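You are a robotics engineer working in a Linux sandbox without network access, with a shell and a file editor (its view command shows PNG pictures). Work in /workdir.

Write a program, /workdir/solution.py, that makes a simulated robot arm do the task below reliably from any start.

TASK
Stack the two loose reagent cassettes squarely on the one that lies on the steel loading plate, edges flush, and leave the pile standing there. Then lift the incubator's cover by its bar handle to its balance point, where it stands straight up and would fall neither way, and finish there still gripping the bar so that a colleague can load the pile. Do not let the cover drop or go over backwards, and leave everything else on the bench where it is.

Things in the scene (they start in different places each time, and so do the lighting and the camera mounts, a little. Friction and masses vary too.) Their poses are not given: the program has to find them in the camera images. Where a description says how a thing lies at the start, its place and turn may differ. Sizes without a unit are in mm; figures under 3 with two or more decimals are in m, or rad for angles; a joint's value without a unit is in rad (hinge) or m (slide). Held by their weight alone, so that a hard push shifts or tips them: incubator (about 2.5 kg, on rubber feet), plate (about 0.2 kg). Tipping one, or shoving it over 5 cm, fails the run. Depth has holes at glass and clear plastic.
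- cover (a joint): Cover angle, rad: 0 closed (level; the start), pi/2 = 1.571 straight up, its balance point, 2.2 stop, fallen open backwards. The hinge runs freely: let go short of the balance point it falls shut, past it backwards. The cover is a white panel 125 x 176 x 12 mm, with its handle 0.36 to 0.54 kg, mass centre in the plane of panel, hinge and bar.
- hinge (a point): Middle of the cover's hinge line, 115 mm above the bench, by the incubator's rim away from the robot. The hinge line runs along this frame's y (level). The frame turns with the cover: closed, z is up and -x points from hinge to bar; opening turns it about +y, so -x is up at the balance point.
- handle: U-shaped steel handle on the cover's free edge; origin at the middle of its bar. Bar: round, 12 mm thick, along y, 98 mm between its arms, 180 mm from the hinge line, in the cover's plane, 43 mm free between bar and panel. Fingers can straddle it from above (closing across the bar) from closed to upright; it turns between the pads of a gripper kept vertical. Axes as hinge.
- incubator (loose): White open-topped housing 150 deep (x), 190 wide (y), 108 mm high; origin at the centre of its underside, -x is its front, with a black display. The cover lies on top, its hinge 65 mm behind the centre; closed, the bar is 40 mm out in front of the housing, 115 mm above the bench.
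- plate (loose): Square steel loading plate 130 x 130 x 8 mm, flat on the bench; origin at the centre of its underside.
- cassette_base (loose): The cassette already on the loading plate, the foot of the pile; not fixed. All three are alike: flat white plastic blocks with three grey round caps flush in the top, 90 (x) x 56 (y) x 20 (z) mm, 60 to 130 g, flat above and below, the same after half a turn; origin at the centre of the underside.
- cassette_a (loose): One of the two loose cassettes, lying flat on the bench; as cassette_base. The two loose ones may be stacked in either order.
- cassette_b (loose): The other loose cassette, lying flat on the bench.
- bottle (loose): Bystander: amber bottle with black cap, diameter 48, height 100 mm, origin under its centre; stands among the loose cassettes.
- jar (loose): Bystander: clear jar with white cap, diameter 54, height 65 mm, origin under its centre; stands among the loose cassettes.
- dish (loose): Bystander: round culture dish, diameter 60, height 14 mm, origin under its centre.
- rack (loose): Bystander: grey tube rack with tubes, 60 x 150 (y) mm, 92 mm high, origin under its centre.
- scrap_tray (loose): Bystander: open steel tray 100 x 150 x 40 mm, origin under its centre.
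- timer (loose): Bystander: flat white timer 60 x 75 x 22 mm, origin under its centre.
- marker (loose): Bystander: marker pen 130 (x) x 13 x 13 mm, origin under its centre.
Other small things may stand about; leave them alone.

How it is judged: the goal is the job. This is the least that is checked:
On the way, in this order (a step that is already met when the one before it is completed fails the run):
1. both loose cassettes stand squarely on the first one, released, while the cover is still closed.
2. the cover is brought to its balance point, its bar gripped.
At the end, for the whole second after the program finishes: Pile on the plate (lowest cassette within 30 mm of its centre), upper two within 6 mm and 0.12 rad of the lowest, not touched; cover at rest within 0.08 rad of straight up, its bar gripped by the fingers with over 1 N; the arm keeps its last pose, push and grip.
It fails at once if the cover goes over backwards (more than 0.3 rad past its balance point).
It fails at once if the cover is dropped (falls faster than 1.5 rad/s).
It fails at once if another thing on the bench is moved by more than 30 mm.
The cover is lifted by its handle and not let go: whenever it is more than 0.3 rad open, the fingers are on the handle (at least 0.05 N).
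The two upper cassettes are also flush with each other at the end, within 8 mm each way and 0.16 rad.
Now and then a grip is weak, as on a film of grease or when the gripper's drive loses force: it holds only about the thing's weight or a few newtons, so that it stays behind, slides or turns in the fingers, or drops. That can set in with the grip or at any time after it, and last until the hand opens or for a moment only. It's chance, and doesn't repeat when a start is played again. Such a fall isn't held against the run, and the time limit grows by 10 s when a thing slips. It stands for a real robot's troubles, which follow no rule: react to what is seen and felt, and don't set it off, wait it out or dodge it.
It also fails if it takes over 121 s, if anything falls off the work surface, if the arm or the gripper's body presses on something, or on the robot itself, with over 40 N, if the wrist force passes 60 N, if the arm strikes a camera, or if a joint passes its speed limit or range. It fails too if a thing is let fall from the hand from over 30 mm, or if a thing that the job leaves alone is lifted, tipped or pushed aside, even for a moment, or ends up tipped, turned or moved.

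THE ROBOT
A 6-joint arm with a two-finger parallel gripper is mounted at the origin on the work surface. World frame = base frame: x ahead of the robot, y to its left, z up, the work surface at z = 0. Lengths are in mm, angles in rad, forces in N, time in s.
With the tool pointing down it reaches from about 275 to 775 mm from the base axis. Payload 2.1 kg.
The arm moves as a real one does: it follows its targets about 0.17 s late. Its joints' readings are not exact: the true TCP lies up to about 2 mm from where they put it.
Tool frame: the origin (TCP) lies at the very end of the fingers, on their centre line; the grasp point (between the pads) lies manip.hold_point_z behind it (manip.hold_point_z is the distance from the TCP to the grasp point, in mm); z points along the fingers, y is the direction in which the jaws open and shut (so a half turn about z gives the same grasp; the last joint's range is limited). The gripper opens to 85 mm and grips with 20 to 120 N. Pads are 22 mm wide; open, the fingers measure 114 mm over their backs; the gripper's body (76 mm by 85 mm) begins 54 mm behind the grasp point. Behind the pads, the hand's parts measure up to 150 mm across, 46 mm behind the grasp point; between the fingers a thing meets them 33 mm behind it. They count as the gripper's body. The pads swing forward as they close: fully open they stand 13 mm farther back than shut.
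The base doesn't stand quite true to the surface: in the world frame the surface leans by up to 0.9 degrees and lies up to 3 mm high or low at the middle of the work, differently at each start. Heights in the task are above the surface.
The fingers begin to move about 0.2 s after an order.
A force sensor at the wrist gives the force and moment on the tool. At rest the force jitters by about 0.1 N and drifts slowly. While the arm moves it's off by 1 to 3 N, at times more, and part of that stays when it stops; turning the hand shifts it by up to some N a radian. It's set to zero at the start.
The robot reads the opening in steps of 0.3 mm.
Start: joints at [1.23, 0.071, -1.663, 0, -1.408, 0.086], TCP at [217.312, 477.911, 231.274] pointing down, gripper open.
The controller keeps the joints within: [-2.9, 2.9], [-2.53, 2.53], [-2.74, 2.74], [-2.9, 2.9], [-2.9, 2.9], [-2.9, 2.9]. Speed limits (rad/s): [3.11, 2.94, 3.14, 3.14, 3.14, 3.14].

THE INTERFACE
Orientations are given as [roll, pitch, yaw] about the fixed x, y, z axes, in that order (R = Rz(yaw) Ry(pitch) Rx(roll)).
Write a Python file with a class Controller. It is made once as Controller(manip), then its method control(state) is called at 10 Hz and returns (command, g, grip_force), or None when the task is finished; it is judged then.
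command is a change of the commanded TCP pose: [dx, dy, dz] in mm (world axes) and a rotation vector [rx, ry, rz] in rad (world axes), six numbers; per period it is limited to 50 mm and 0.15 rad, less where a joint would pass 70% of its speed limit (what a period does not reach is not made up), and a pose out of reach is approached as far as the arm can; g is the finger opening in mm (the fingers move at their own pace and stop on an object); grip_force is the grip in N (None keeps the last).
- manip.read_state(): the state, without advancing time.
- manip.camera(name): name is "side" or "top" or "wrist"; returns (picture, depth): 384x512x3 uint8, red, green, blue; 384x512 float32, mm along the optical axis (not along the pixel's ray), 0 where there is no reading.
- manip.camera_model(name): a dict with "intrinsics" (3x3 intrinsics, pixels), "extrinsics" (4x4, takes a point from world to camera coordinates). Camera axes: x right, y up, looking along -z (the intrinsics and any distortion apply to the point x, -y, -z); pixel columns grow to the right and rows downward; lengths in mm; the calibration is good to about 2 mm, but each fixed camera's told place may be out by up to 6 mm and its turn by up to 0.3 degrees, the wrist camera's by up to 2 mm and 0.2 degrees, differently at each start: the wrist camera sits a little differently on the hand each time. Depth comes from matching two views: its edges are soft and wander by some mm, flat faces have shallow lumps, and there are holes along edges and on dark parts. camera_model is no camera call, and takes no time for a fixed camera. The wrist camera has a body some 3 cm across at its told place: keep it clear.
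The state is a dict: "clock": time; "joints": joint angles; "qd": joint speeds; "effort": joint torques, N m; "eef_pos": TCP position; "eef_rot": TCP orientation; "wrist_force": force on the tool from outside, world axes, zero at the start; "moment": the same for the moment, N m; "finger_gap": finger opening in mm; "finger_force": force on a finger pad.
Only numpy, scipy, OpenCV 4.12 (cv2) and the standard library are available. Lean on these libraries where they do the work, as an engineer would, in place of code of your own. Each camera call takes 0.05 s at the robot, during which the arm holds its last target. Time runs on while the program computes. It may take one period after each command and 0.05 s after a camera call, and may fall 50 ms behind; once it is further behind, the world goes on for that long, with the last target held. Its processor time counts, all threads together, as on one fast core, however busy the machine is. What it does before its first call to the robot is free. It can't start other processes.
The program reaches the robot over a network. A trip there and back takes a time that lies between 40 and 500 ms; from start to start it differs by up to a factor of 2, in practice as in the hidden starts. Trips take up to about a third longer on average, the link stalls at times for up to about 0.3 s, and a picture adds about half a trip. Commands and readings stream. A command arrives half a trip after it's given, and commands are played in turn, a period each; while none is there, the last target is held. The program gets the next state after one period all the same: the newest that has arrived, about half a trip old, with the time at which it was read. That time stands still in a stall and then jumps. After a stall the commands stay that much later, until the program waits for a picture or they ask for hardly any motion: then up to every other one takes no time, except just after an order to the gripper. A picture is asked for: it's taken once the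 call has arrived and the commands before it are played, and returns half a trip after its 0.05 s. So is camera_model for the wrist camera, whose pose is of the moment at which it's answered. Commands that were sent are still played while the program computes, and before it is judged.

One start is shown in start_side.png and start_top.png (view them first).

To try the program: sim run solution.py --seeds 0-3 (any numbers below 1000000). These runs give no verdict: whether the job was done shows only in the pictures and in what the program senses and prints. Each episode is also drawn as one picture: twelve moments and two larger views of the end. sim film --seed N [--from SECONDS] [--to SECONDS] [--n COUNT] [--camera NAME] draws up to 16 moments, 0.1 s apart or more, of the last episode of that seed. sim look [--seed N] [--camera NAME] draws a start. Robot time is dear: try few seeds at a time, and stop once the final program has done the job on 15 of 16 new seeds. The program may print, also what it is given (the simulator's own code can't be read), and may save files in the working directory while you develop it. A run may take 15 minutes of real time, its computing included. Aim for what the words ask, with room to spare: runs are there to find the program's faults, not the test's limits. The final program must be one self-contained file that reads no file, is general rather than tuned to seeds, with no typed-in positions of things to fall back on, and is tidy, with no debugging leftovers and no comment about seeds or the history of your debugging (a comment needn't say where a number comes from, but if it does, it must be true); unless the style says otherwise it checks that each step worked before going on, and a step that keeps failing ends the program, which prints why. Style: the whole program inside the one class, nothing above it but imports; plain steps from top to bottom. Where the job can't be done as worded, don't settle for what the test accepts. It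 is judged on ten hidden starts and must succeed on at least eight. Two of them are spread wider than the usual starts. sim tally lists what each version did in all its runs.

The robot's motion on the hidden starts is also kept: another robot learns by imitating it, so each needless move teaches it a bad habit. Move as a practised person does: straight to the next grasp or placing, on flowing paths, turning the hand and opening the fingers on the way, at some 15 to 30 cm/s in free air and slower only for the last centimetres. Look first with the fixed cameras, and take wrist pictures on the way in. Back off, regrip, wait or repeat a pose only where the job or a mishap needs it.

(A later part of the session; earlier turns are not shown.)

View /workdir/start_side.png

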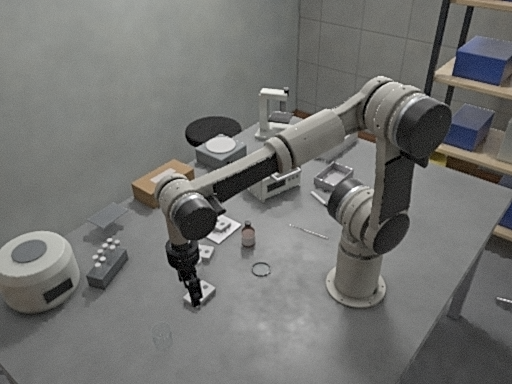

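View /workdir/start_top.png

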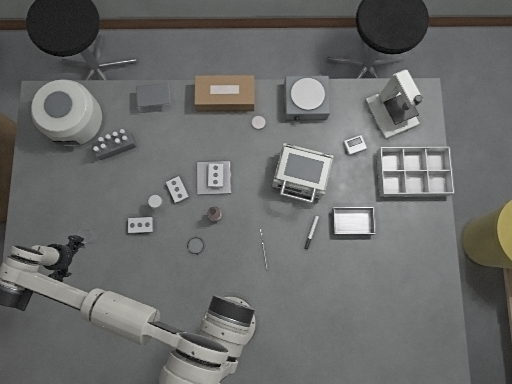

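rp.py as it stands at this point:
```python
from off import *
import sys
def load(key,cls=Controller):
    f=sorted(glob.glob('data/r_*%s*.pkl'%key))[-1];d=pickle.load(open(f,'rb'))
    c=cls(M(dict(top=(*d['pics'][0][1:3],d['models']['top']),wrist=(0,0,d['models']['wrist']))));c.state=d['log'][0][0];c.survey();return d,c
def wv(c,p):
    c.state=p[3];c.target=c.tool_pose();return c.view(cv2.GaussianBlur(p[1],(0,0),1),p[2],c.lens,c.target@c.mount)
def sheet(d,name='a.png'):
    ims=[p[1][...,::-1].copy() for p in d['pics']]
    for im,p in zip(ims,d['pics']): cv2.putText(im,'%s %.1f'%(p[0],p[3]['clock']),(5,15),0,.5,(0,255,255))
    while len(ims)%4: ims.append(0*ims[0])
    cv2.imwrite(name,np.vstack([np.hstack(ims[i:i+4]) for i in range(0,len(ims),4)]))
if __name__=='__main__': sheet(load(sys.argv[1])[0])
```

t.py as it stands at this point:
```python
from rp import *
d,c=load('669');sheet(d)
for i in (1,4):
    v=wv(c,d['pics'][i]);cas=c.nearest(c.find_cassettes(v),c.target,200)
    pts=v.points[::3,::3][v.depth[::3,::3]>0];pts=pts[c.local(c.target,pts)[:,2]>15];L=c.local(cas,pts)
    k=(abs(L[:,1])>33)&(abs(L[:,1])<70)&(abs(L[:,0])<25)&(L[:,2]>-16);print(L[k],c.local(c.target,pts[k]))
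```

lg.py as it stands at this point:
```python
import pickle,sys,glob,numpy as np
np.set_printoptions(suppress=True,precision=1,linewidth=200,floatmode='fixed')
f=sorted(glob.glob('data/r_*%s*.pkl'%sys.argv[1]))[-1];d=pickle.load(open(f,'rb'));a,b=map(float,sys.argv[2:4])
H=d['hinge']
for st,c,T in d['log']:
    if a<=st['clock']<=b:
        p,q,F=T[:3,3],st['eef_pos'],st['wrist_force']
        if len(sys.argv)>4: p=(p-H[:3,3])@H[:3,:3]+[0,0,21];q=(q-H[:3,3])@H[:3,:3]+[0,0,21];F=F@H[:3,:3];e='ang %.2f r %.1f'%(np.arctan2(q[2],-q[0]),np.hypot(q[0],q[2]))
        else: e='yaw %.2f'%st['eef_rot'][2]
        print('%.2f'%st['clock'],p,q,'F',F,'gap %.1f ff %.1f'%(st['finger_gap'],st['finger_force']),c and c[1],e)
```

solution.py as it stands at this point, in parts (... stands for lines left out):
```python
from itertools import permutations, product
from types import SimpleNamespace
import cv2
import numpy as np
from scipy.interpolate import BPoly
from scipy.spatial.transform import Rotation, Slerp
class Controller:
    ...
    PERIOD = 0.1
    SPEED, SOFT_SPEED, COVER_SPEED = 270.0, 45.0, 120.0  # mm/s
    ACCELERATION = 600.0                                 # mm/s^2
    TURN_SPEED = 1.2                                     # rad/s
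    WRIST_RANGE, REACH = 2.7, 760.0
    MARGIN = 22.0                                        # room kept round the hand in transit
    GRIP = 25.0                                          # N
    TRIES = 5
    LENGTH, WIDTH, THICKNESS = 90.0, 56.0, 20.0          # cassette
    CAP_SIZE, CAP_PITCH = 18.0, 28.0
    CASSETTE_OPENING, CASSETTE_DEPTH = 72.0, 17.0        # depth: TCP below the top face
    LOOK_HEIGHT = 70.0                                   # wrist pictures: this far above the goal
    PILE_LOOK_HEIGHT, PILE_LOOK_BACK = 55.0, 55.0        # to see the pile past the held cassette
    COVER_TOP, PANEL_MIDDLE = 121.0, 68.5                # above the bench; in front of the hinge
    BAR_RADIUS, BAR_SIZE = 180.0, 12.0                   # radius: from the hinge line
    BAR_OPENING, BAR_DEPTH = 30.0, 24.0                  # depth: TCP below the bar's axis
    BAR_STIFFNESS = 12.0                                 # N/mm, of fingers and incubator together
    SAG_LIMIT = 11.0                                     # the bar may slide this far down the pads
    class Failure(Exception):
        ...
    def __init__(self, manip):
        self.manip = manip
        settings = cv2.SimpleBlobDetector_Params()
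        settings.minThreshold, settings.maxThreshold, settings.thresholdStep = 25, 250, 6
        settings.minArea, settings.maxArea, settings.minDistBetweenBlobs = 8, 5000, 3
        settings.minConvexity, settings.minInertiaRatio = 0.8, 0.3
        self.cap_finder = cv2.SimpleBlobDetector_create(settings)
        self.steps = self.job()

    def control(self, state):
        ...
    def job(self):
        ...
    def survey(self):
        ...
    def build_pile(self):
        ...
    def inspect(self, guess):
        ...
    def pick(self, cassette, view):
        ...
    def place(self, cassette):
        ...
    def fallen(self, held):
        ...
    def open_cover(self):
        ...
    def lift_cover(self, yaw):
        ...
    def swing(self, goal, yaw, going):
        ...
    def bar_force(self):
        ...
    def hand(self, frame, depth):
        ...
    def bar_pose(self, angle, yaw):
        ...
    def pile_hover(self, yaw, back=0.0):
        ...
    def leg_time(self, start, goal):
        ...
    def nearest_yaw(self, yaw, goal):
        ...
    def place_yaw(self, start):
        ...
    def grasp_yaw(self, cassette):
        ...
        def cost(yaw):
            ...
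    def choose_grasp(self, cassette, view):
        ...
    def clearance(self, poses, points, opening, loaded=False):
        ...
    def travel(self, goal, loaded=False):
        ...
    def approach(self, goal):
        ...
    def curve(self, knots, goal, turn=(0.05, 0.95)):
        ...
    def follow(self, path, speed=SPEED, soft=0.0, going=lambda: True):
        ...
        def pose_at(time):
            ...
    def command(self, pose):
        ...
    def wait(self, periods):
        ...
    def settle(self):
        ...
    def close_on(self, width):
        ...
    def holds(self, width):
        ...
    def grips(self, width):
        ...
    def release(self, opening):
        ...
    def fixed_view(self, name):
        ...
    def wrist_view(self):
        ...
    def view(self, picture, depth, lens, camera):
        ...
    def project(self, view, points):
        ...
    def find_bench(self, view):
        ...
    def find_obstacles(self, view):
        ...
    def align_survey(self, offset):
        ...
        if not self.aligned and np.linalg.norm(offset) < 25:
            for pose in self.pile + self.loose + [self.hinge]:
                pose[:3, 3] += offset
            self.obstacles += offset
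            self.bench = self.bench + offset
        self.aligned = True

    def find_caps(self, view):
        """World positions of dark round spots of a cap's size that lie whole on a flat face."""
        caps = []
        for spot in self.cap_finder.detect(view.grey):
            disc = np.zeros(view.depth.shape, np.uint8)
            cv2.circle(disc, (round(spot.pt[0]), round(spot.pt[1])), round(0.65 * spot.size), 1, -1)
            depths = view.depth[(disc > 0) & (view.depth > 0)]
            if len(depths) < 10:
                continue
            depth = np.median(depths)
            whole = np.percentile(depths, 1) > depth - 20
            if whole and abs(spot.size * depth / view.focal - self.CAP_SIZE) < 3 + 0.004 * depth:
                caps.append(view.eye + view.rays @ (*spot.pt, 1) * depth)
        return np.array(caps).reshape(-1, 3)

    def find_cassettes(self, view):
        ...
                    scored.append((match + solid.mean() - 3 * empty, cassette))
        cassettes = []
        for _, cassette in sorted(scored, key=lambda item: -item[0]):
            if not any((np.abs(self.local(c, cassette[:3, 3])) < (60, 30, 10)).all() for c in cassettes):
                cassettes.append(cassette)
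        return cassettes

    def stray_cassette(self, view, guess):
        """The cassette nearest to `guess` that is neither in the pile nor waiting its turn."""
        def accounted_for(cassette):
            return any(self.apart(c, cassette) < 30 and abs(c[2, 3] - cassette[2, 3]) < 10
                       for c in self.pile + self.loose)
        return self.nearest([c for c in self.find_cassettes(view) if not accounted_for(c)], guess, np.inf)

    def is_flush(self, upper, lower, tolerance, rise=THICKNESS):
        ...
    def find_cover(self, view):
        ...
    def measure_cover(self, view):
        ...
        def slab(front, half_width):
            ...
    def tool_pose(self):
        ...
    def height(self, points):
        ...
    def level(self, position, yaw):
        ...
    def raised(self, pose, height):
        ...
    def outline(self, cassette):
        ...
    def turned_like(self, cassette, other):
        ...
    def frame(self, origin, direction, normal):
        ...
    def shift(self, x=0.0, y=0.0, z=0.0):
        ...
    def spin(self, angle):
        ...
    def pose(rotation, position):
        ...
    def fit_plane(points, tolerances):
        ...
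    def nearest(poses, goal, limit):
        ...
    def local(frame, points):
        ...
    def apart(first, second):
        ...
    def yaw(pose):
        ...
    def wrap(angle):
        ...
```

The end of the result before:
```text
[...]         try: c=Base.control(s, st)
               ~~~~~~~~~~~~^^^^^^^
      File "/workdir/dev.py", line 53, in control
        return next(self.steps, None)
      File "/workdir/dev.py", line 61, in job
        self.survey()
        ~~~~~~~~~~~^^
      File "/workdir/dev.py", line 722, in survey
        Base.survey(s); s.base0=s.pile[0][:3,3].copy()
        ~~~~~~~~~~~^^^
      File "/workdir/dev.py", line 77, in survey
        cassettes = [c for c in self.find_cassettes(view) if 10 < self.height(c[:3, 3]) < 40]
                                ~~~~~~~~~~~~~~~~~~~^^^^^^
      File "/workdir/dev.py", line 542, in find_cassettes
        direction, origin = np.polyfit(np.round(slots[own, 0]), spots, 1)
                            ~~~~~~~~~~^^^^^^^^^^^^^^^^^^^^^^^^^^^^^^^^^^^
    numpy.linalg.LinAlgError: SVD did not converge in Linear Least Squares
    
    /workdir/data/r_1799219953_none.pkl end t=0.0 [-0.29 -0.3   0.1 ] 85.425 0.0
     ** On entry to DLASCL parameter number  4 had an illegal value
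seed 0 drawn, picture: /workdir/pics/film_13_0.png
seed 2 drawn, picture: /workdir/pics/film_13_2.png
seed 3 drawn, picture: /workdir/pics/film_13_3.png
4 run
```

```bash
cd /workdir; cat > t.py <<'E'
from rp import *
ims=[]
for k in ('598_217','586_119'):
    d,c=load(k);ims+=[p[1][...,::-1] for p in d['pics'][2:4]]
    v=wv(c,d['pics'][2]);print(c.local(c.target,c.find_caps(v)),[(k.pt,k.size) for k in c.cap_finder.detect(v.grey) if k.size>15])
cv2.imwrite('a.png',np.vstack([np.hstack(ims[:2]),np.hstack(ims[2:])]))
E
python3 t.py; python3 lg.py 679 25 30 h
```

View /workdir/a.png

```text
[[ 52.347  -0.429  55.648]
 [ 80.332  -0.604  55.831]
 [-28.313   0.598 -17.508]
 [ -0.048   0.601 -17.662]] [((298.3188781738281, 130.4199981689453), 33.94956588745117), ((299.607177734375, 76.0167236328125), 37.169132232666016), ((311.0074768066406, 348.82568359375), 40.867923736572266), ((314.0384216308594, 291.1747131347656), 46.3401985168457)]
[[  1.364  -2.517 -17.952]
 [ 27.448   0.523 -18.021]
 [-27.414   0.615 -17.821]
 [ 53.262  -0.999  56.778]
 [ 81.342  -0.78   56.77 ]] [((306.374755859375, 288.5137634277344), 39.9893798828125), ((317.2184753417969, 227.86761474609375), 39.476322174072266), ((311.2088317871094, 347.6221618652344), 39.90398025512695), ((297.1104431152344, 128.41317749023438), 33.6702880859375), ((299.1392517089844, 73.95162963867188), 36.540157318115234)]
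25.02 [-180.0   -0.0    0.3] [-180.0   -2.0   69.3] F [0.6 1.1 0.9] gap 30.1 ff 0.0 30.0 ang 0.37 r 192.9
25.12 [-180.0    0.0   -3.0] [-179.9   -1.1   52.0] F [ 0.5  1.4 -1.1] gap 30.1 ff 0.0 30.0 ang 0.28 r 187.3
25.23 [-180.0    0.0   -3.0] [-180.6   -0.5   32.4] F [ 0.7  0.8 -1.8] gap 30.1 ff 0.0 0.0 ang 0.18 r 183.5
25.32 [-180.0    0.0   -3.0] [-180.6   -0.4   19.8] F [0.3 0.1 0.7] gap 30.1 ff 0.0 0.0 ang 0.11 r 181.7
25.43 [-180.0    0.0   -3.0] [-180.3   -0.5   10.9] F [-0.8  0.2  0.1] gap 30.1 ff 0.0 0.0 ang 0.06 r 180.7
25.50 [-180.0    0.0   -3.0] [-180.2   -0.5    6.1] F [-0.0 -0.7 -0.6] gap 30.1 ff 0.0 0.0 ang 0.03 r 180.3
25.62 [-180.0    0.0   -3.0] [-180.0   -0.6    0.9] F [ 0.6 -0.4 -0.5] gap 30.1 ff 0.0 0.0 ang 0.01 r 180.0
25.72 [-180.0    0.0   -3.0] [-180.1   -0.5   -1.8] F [ 0.3 -0.6 -0.1] gap 30.1 ff 0.0 0.0 ang -0.01 r 180.1
25.82 [-180.0    0.0   -3.0] [-180.0   -0.5   -2.5] F [ 0.2 -0.1 -0.2] gap 21.8 ff 0.0 0.0 ang -0.01 r 180.0
25.93 [-180.0    0.0    0.1] [-179.5   -0.6   -2.6] F [ 0.5 -0.3  3.4] gap 11.1 ff 26.8 0.0 ang -0.01 r 179.5
26.01 [-179.8   -0.0    6.3] [-179.5   -0.6   -2.6] F [ 0.8 -0.4  3.3] gap 11.1 ff 26.8 0.0 ang -0.01 r 179.5
26.09 [-179.1    0.0   15.6] [-179.5   -0.6   -2.6] F [ 0.5 -0.2  3.4] gap 11.1 ff 26.8 0.0 ang -0.01 r 179.5
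26.22 [-177.5   -0.0   27.9] [-179.5   -0.6   -2.6] F [ 1.5 -0.3  5.2] gap 11.1 ff 26.9 0.0 ang -0.01 r 179.5
26.32 [-175.1    0.0   40.0] [-179.5   -0.6   -2.6] F [ 2.0 -0.3  5.7] gap 11.1 ff 27.0 0.0 ang -0.01 r 179.5
26.41 [-172.0   -0.0   52.0] [-179.6   -0.5   -2.6] F [ 7.1 -1.3  0.3] gap 11.1 ff 26.5 0.0 ang -0.01 r 179.6
26.52 [-168.0   -0.0   63.7] [-180.1   -0.4   -0.2] F [ 6.8 -1.7 -3.8] gap 11.1 ff 26.3 0.0 ang -0.00 r 180.1
26.61 [-163.4    0.0   75.1] [-180.1   -0.3    5.2] F [ 7.5 -2.8 -4.4] gap 11.1 ff 26.2 0.0 ang 0.03 r 180.2
26.72 [-158.0    0.0   86.3] [-179.5   -0.2   15.0] F [ 5.8 -2.2 -5.7] gap 11.1 ff 26.2 0.0 ang 0.08 r 180.1
26.82 [-151.9    0.0   97.0] [-177.8   -0.2   27.3] F [ 5.0 -0.6 -4.2] gap 11.1 ff 26.3 0.0 ang 0.15 r 179.9
26.93 [-145.1    0.0  107.2] [-175.1   -0.2   40.6] F [ 2.8 -0.3 -6.0] gap 11.1 ff 26.0 0.0 ang 0.23 r 179.7
27.01 [-137.7    0.0  117.0] [-172.6   -0.2   50.0] F [ 1.9 -1.0 -4.9] gap 11.1 ff 25.9 0.0 ang 0.28 r 179.7
27.12 [-129.6    0.0  126.2] [-167.8   -0.2   64.1] F [-0.4  0.4 -4.9] gap 11.1 ff 25.7 0.0 ang 0.37 r 179.6
27.21 [-121.0    0.0  134.8] [-163.5   -0.2   74.4] F [-1.0  1.1 -5.1] gap 11.1 ff 25.5 0.0 ang 0.43 r 179.7
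27.32 [-111.9    0.0  142.9] [-156.9   -0.2   87.7] F [-1.1  2.4 -5.0] gap 11.1 ff 25.2 0.0 ang 0.51 r 179.8
27.41 [-102.2    0.0  150.2] [-151.9   -0.1   96.4] F [-0.0  3.4 -5.2] gap 11.1 ff 25.1 0.0 ang 0.57 r 179.9
27.52 [-92.2   0.0 156.9] [-144.6   -0.1  107.4] F [-0.5  2.2 -6.7] gap 11.1 ff 24.8 0.0 ang 0.64 r 180.1
27.62 [-81.6   0.0 162.9] [-137.2   -0.0  117.1] F [ 2.6  2.5 -5.7] gap 11.1 ff 24.6 0.0 ang 0.71 r 180.4
27.73 [-70.8   0.0 168.2] [-128.5    0.0  127.0] F [ 1.4  2.1 -3.4] gap 11.1 ff 24.4 0.0 ang 0.78 r 180.7
27.82 [-59.6   0.0 172.7] [-120.7    0.1  134.9] F [ 0.5  2.1 -3.9] gap 11.1 ff 24.4 0.0 ang 0.84 r 181.0
27.93 [-48.2   0.0 176.4] [-110.0    0.1  144.2] F [ 1.1  4.8 -4.7] gap 11.1 ff 24.5 0.0 ang 0.92 r 181.4
28.02 [-36.5   0.0 179.3] [-101.2    0.2  150.9] F [-3.3  3.7 -3.9] gap 11.1 ff 24.4 0.0 ang 0.98 r 181.7
28.12 [-24.7   0.0 181.4] [-91.2   0.2 157.6] F [-0.8  3.6 -2.5] gap 11.1 ff 24.5 0.0 ang 1.05 r 182.1
28.23 [-14.9   0.0 182.5] [-80.7   0.3 163.7] F [-1.8  3.4 -3.2] gap 11.1 ff 24.4 0.0 ang 1.11 r 182.5
28.32 [ -8.5   0.0 183.0] [-70.7   0.3 168.6] F [-4.2  5.1  1.0] gap 11.1 ff 24.5 0.0 ang 1.17 r 182.8
28.43 [ -4.3   0.0 183.3] [-58.6   0.4 173.7] F [-2.0  5.7  3.1] gap 11.1 ff 24.4 0.0 ang 1.25 r 183.3
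28.52 [ -1.6   0.0 183.7] [-48.0   0.4 177.3] F [-4.7  7.2  4.5] gap 11.1 ff 24.6 0.0 ang 1.31 r 183.7
28.60 [ -0.0   0.0 183.9] [-38.2   0.4 179.9] F [-3.1  5.2  3.3] gap 11.1 ff 25.0 0.0 ang 1.36 r 183.9
28.72 [ -0.0   0.0 183.9] [-25.1   0.4 182.1] F [-2.4  5.3  1.8] gap 11.1 ff 25.1 0.0 ang 1.43 r 183.8
28.82 [ -0.0   0.0 183.9] [-15.2   0.5 182.9] F [-2.5  5.5  3.8] gap 11.1 ff 25.4 0.0 ang 1.49 r 183.5
28.93 [ -0.0   0.0 183.9] [ -8.5   0.5 183.2] F [-2.1  4.6  1.9] gap 11.1 ff 25.3 0.0 ang 1.52 r 183.4
28.99 [ -0.0   0.0 183.9] [ -5.9   0.5 183.4] F [-1.2  4.6  0.3] gap 11.1 ff 25.1 0.0 ang 1.54 r 183.5
29.12 [ -0.0   0.0 183.9] [ -2.2   0.5 183.7] F [-1.2  4.4  0.0] gap 11.1 ff 25.0 None ang 1.56 r 183.7
```

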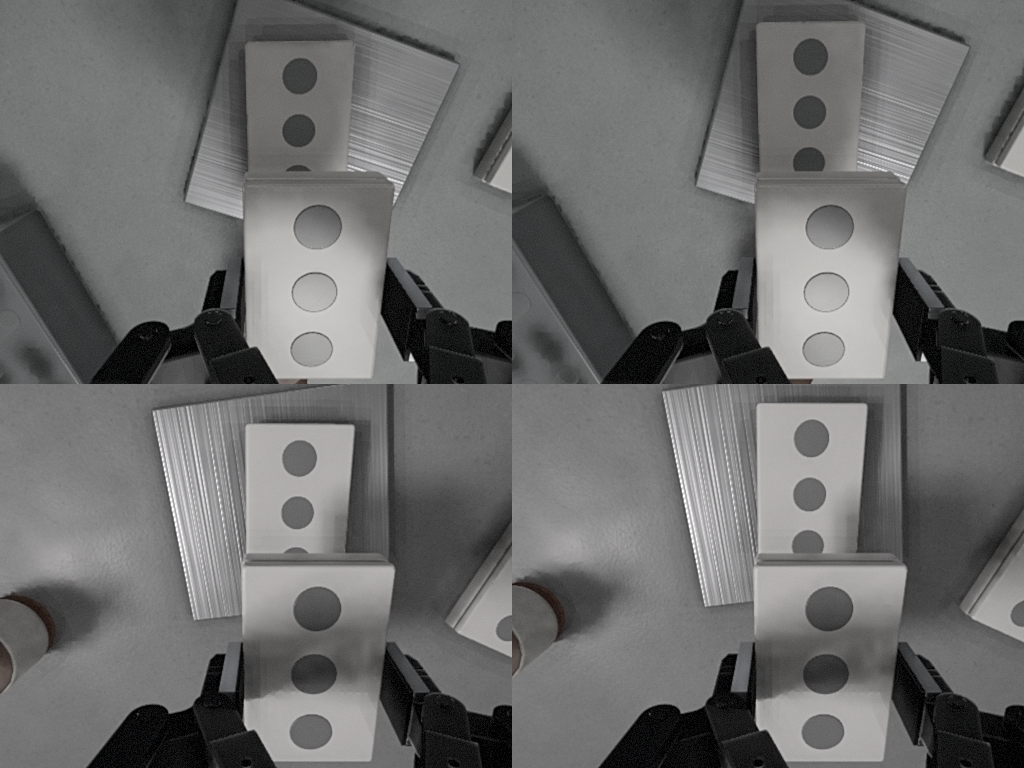

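```bash
cd /workdir; cp solution.py sol_caps.py; python3 - <<'E'
s=open('solution.py').read()
def rep(a,b):
    global s
    assert s.count(a)==1,a
    s=s.replace(a,b)
def between(a,b,new):
    global s
    i=s.index(a);j=s.index(b,i);s=s[:i]+new+s[j:]
between("        settings = cv2.Simple","        self.steps = self.job()","")
between("    def find_caps(","    def stray_cassette",'''    def flat_patches(self, view):
        """Frames on the flat, raised patches of a view that are about as large as a cassette."""
        depth = cv2.medianBlur(view.depth, 5)
        heights = cv2.medianBlur(np.float32(np.where(view.depth > 0, self.height(view.points), 0)), 5)
        slope = np.hypot(*np.gradient(cv2.GaussianBlur(heights, (0, 0), 1.2)))
        flat = np.uint8((slope < 0.45 + 0.0007 * depth) & (heights > 13) & (depth > 0))
        _, labels, boxes, _ = cv2.connectedComponentsWithStats(cv2.erode(flat, np.ones((3, 3))), connectivity=4)
        for label in np.nonzero(boxes[1:, cv2.CC_STAT_AREA] > 20)[0] + 1:
            left, top, width, height, count = boxes[label]
            box = np.s_[top:top + height, left:left + width]
            pixels = (labels[box] == label) & (view.depth[box] > 0)
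            distance = np.median(depth[box][pixels])
            if 600 < count * (distance / view.focal) ** 2 < 11000:
                centre, normal = self.fit_plane(view.points[box][pixels], [1.5 + 0.003 * distance] * 2)
                if normal @ self.up > 0.6:
                    yield self.frame(centre, np.array([1.0, 0, 0]), normal)

    def face_map(self, view, frame, x, y):
        """Points of a frame's plane: 1 where the view shows a face there, -1 where it sees past
        them, 0 where they are hidden or unread."""
        columns, rows, depths = self.project(view, np.dstack([x, y, 0 * x]) @ frame[:3, :3].T + frame[:3, 3])
        read = cv2.remap(view.depth, columns, rows, cv2.INTER_NEAREST)
        return np.float32(np.where((read == 0) | (read < depths - 10), 0, np.clip((depths - read + 9) / 4, -1, 1)))

    def find_cassettes(self, view):
        """Poses of the flat patches that have a cassette's outline, as far as they can be seen."""
        cassettes = []
        x, y = np.meshgrid(*[np.arange(-110.0, 111.0, 2)] * 2)
        for patch in self.flat_patches(view):
            face = self.face_map(view, patch, x, y)
            scores = np.array([cv2.matchTemplate(face, stencil, cv2.TM_CCORR) for stencil in self.stencils])
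            turn, row, column = np.unravel_index(scores.argmax(), scores.shape)
            cassette = patch @ self.shift(2.0 * column - 50, 2.0 * row - 50) @ self.spin(np.pi * turn / len(scores))
            cassette, match = self.fit_outline(view, cassette, self.slab(-45, 45, 28))
            self.dbg.append((cassette,scores.max(),match))
            if scores.max() > 0.4:
                cassettes.append(cassette)
        return cassettes

    @staticmethod
    def slab(front, back, half):
        return lambda x, y: np.clip(np.minimum(np.minimum(x - front, back - x), half - np.abs(y)) + 0.5, 0, 1)

    def fit_outline(self, view, frame, outline):
        x, y = np.meshgrid(np.arange(-56.0, 57.0), np.arange(-38.0, 39.0))
        columns, rows, depths = self.project(view, np.dstack([x, y, 0 * x - 0]) @ frame[:3, :3].T + frame[:3, 3])
        z = self.local(frame, view.points)[..., 2]
        solid = np.float32(np.where(view.depth > 0, np.clip((z + self.DZ + 2) / 4, 0, 1), 0.5))
        unhidden = cv2.erode(np.uint8((view.depth == 0) | (z < 10)), np.ones((9, 9)))
        solid = cv2.remap(solid, columns, rows, cv2.INTER_LINEAR)
        unhidden = cv2.remap(unhidden, columns, rows, cv2.INTER_NEAREST)
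        warp = np.eye(2, 3, dtype=np.float32)
        try:
            match, warp = cv2.findTransformECC(
                    cv2.GaussianBlur(np.float32(outline(x,y)), (0, 0), 1.5), cv2.GaussianBlur(solid, (0, 0), 1.5), warp,
                    cv2.MOTION_EUCLIDEAN, (cv2.TERM_CRITERIA_COUNT | cv2.TERM_CRITERIA_EPS, 30, 1e-5), unhidden, 1)
        except cv2.error:
            return frame, 0
        corner = np.array([x[0, 0], y[0, 0]])
        moved = warp @ (*-corner, 1) + corner
        return frame @ self.shift(*moved) @ self.spin(np.arctan2(warp[1, 0], warp[0, 0])), match

''')
rep("        self.steps = self.job()","""        x, y = np.meshgrid(*[np.arange(-60.0, 61.0, 2)] * 2)
        self.stencils = []; self.dbg=[]; self.DZ=5
        for a in np.linspace(0, np.pi, 36, endpoint=False):
            out = np.maximum(np.abs(x * np.cos(a) + y * np.sin(a)) - 45, np.abs(y * np.cos(a) - x * np.sin(a)) - 28)
            stencil = np.clip(-out, -1, 1) * (out < 8)
            self.stencils.append(np.float32(stencil / np.abs(stencil).sum()))
        self.steps = self.job()""")
open('sol_depth.py','w').write(s)
E
cat > t.py <<'E'
from rp import *
import sol_depth
for k in ('669_182','679_152','598_217','586_119'):
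    d,c=load(k);e=sol_depth.Controller(None);e.up,e.bench=c.up,c.bench
    for p in d['pics'][:-3]:
        v=c.fixed_view('top') if p[0]=='top' else wv(c,p)
        ref=c.find_cassettes(v);e.dbg=[];t=time.process_time();e.find_cassettes(v);print(k,p[0],'%.3f'%(time.process_time()-t))
        for q,s,m in e.dbg:
            r=c.nearest(ref,q,15)
            if r is not None: o=np.linalg.inv(c.turned_like(r,c.target))@c.turned_like(q,c.target);print('    %.2f %.3f'%(s,m),o[:3,3],'%.3f'%c.yaw(o),'h %.0f'%c.height(q[:3,3]))
            elif s>.4: print('    %.2f %.3f'%(s,m),'other',show(c,q))
E
python3 t.py
```

```text
669_182 top 0.674
    0.56 0.828 other [ 817.474 -625.668  208.458  216.367    0.47     0.169   -0.324]
    0.59 0.768 other [ 732.785 -603.763   12.065   18.885    0.622    0.057   -0.117]
    0.65 0.885 other [ 775.25  -618.722   84.662   92.044    0.397    0.141    0.013]
    0.61 0.663 other [852.618 340.134  49.202  54.227   0.149   0.052   0.031]
    0.68 0.821 other [ 651.251 -479.362   12.881   18.283    1.452    0.061   -0.032]
    0.58 0.731 [-2.285 11.851 -5.369] 0.026 h 26
    0.81 0.941 [-0.608 -0.269 -0.371] 0.101 h 21
    0.77 0.881 [-1.178  0.405  0.065] -3.071 h 18
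    0.59 0.687 other [152.333 507.796 592.797 588.694   2.675   0.027   0.063]
    0.57 0.593 other [ 50.648  -4.014 354.463 350.906   1.337   0.014   0.03 ]
    0.68 0.611 other [ 56.323 191.433 648.194 644.01    1.188   0.039   0.136]
669_182 wrist 0.061
    0.95 0.996 [ 1.119  0.424 -0.016] 0.003 h 18
669_182 wrist 0.108
    0.77 0.997 [-0.297  0.951 -0.035] -0.006 h 28
    0.72 0.944 [ 2.767  0.95  -0.025] -0.012 h 110
669_182 wrist 0.061
    0.96 0.993 [ 1.098  0.461 -0.022] 0.001 h 49
669_182 wrist 0.060
    0.96 0.992 [ 1.34   0.342 -0.021] 0.003 h 21
669_182 wrist 0.098
    0.89 0.994 [-0.133  1.18  -0.016] -0.012 h 48
    0.64 0.933 [ 3.1    1.123 -0.026] -0.011 h 129
669_182 wrist 0.054
    0.95 0.991 [ 1.014  0.344 -0.027] 0.005 h 69
669_182 wrist 0.012
679_152 top 0.642
    0.63 0.660 other [850.441 328.188  66.558  54.482  -0.029   0.057  -0.024]
    0.60 0.771 other [ 810.979 -585.269   31.272   19.183    0.354    0.011   -0.115]
    0.66 0.925 other [ 767.106 -634.078  101.603   90.112    0.387    0.02    -0.077]
    0.69 0.901 [ 0.017 -0.257 -0.79 ] -0.000 h 23
    0.64 0.690 other [ 651.157 -476.362   31.829   22.127    1.719    0.05     0.045]
    0.73 0.870 [-4.095 -0.135 -0.122] 0.061 h 21
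    0.67 0.895 [ 0.518 -2.095 -0.106] 0.079 h 17
    0.57 0.759 other [149.149 496.495 598.022 596.164   2.548  -0.009   0.079]
    0.71 0.671 other [ 75.91  223.529 648.998 648.02    1.248   0.081   0.142]
    0.58 0.655 other [ 50.616 -22.512 364.782 364.043   0.819  -0.054   0.02 ]
    0.42 0.511 other [ 35.833 -13.857 370.634 370.114   2.865   0.017   0.056]
    0.63 0.662 other [-54.867  38.351 704.107 704.901   1.222   0.154  -0.001]
679_152 wrist 0.012
679_152 wrist 0.101
    0.68 0.996 [-0.239  0.422 -0.035] 0.004 h 19
    0.78 0.952 [ 2.063  0.766 -0.036] -0.012 h 95
679_152 wrist 0.062
    0.97 0.992 [ 1.404  0.416 -0.025] 0.004 h 40
679_152 wrist 0.058
679_152 wrist 0.115
    0.71 0.993 [-0.465  0.548 -0.03 ] 0.001 h 40
    0.78 0.954 [ 1.939  0.697 -0.027] -0.025 h 115
679_152 wrist 0.061
    0.96 0.993 [ 1.59   0.522 -0.027] 0.003 h 60
679_152 wrist 0.014
598_217 top 0.764
    0.50 0.786 other [ 817.532 -637.712  215.008  215.856    0.286    0.168   -0.309]
    0.54 0.561 other [ 799.341 -266.891   77.562   75.542    1.521   -0.042    0.001]
    0.60 0.645 other [850.755 332.967  57.57   51.102  -0.046   0.008   0.006]
    0.61 0.774 other [ 819.853 -581.743   16.399   16.832    0.189    0.063   -0.031]
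    0.64 0.859 other [ 774.157 -634.091   92.275   92.992    0.473    0.083   -0.16 ]
    0.66 0.734 other [ 667.403 -485.766   22.523   21.847    1.691   -0.02     0.039]
    0.70 0.924 [ 3.548  0.437 -0.81 ] 0.035 h 25
    0.80 0.890 [-0.389  1.813  0.26 ] -0.031 h 20
    0.79 0.893 [ 0.615 -0.429  0.418] -0.052 h 21
    0.59 0.837 other [154.091 502.234 594.729 585.231   2.583   0.018   0.081]
    0.69 0.592 other [ 78.783 229.888 645.148 637.539   1.238   0.094   0.147]
    0.54 0.782 other [ 36.042 -15.829 358.561 352.729  -0.114  -0.064   0.055]
    0.55 0.768 other [  3.964  -2.125 364.102 358.086   1.761   0.332  -0.211]
    0.52 0.637 other [-50.621  37.347 701.497 695.034   1.263   0.141  -0.051]
598_217 wrist 0.060
    0.98 0.995 [ 1.076  0.747 -0.018] 0.011 h 18
598_217 wrist 0.145
    0.71 0.997 [-0.158  0.428 -0.02 ] 0.005 h 25
    0.77 0.949 other [571.092 262.763 105.303  98.678   2.046   0.002  -0.008]
    0.41 0.933 other [686.97  400.885  55.549  48.159   2.396  -0.007  -0.022]
598_217 wrist 0.147
    0.80 0.996 [-0.373  0.442 -0.033] 0.011 h 26
    0.77 0.952 other [566.181 271.25  109.522 102.82    2.048   0.003  -0.007]
    0.45 0.890 other [682.768 405.222  56.458  49.024   2.373  -0.002  -0.019]
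598_217 wrist 0.185
    0.93 0.993 [ 0.149  0.087 -0.02 ] 0.008 h 26
    0.78 0.953 other [561.665 279.93  145.43  138.65    2.046   0.002  -0.007]
    0.48 0.738 other [689.866 401.836  56.496  49.106   2.384   0.     -0.013]
598_217 wrist 0.190
    0.86 0.992 [ 0.166  0.082 -0.02 ] 0.004 h 26
    0.49 0.686 other [683.284 407.416  56.45   49.001   2.385  -0.003  -0.016]
    0.77 0.952 other [557.062 288.752 150.252 143.392   2.046   0.002  -0.007]
598_217 wrist 0.200
    0.78 0.992 [ 0.221  0.127 -0.014] 0.002 h 26
    0.50 0.796 other [661.409 428.546  56.706  49.041   2.365  -0.003  -0.017]
    0.77 0.951 other [552.412 297.707 155.388 148.449   2.046   0.002  -0.007]
586_119 top 0.565
    0.62 0.765 other [858.873 323.168  57.793  52.805  -0.071   0.044  -0.073]
    0.43 0.818 other [ 828.792 -640.756  207.835  213.75     0.545    0.228   -0.451]
    0.60 0.735 other [ 825.462 -578.581   14.77    20.015    0.237    0.042   -0.18 ]
    0.65 0.895 other [ 775.692 -628.455   87.327   93.319    0.296    0.063   -0.08 ]
    0.63 0.798 other [ 683.978 -425.825   15.807   19.891    1.153    0.146    0.088]
    0.71 0.865 [ 3.512 -4.211 -1.331] 0.035 h 26
    0.65 0.801 [ 6.346 -1.73  -0.428] 0.056 h 18
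    0.65 0.850 [ 4.4   -6.448 -1.269] -0.006 h 18
    0.52 0.695 other [155.256 503.068 594.031 589.725   2.654  -0.033   0.087]
    0.68 0.623 other [ 79.965 231.181 643.496 642.525   1.296   0.13    0.127]
    0.55 0.782 other [ 41.165 -18.264 358.074 360.067  -0.168  -0.002  -0.059]
    0.58 0.627 other [-53.794  39.505 698.656 700.348   1.388   0.071  -0.1  ]
586_119 wrist 0.056
    0.98 0.995 [ 1.266  0.471 -0.021] 0.002 h 18
586_119 wrist 0.140
    0.72 0.997 [-0.305  0.362 -0.032] -0.001 h 27
    0.79 0.954 other [534.429 139.522 102.918 101.245   2.633  -0.004  -0.012]
586_119 wrist 0.146
    0.80 0.996 [-0.402  0.328 -0.031] -0.004 h 27
    0.79 0.959 other [525.724 144.054 103.243 101.553   2.635  -0.004  -0.011]
586_119 wrist 0.143
    0.80 0.996 [-1.754  0.396 -0.025] -0.002 h 27
    0.78 0.952 other [516.922 149.028 103.547 101.835   2.634  -0.005  -0.011]
586_119 wrist 0.151
    0.78 0.991 [ 0.166  0.37  -0.013] 0.001 h 27
    0.78 0.954 other [508.131 153.992 103.527 101.794   2.631  -0.004  -0.011]
586_119 wrist 0.103
    0.70 0.992 [ 0.147  0.368 -0.021] -0.001 h 27
    0.78 0.955 other [499.149 158.484 103.543 101.794   2.64   -0.004  -0.011]
```

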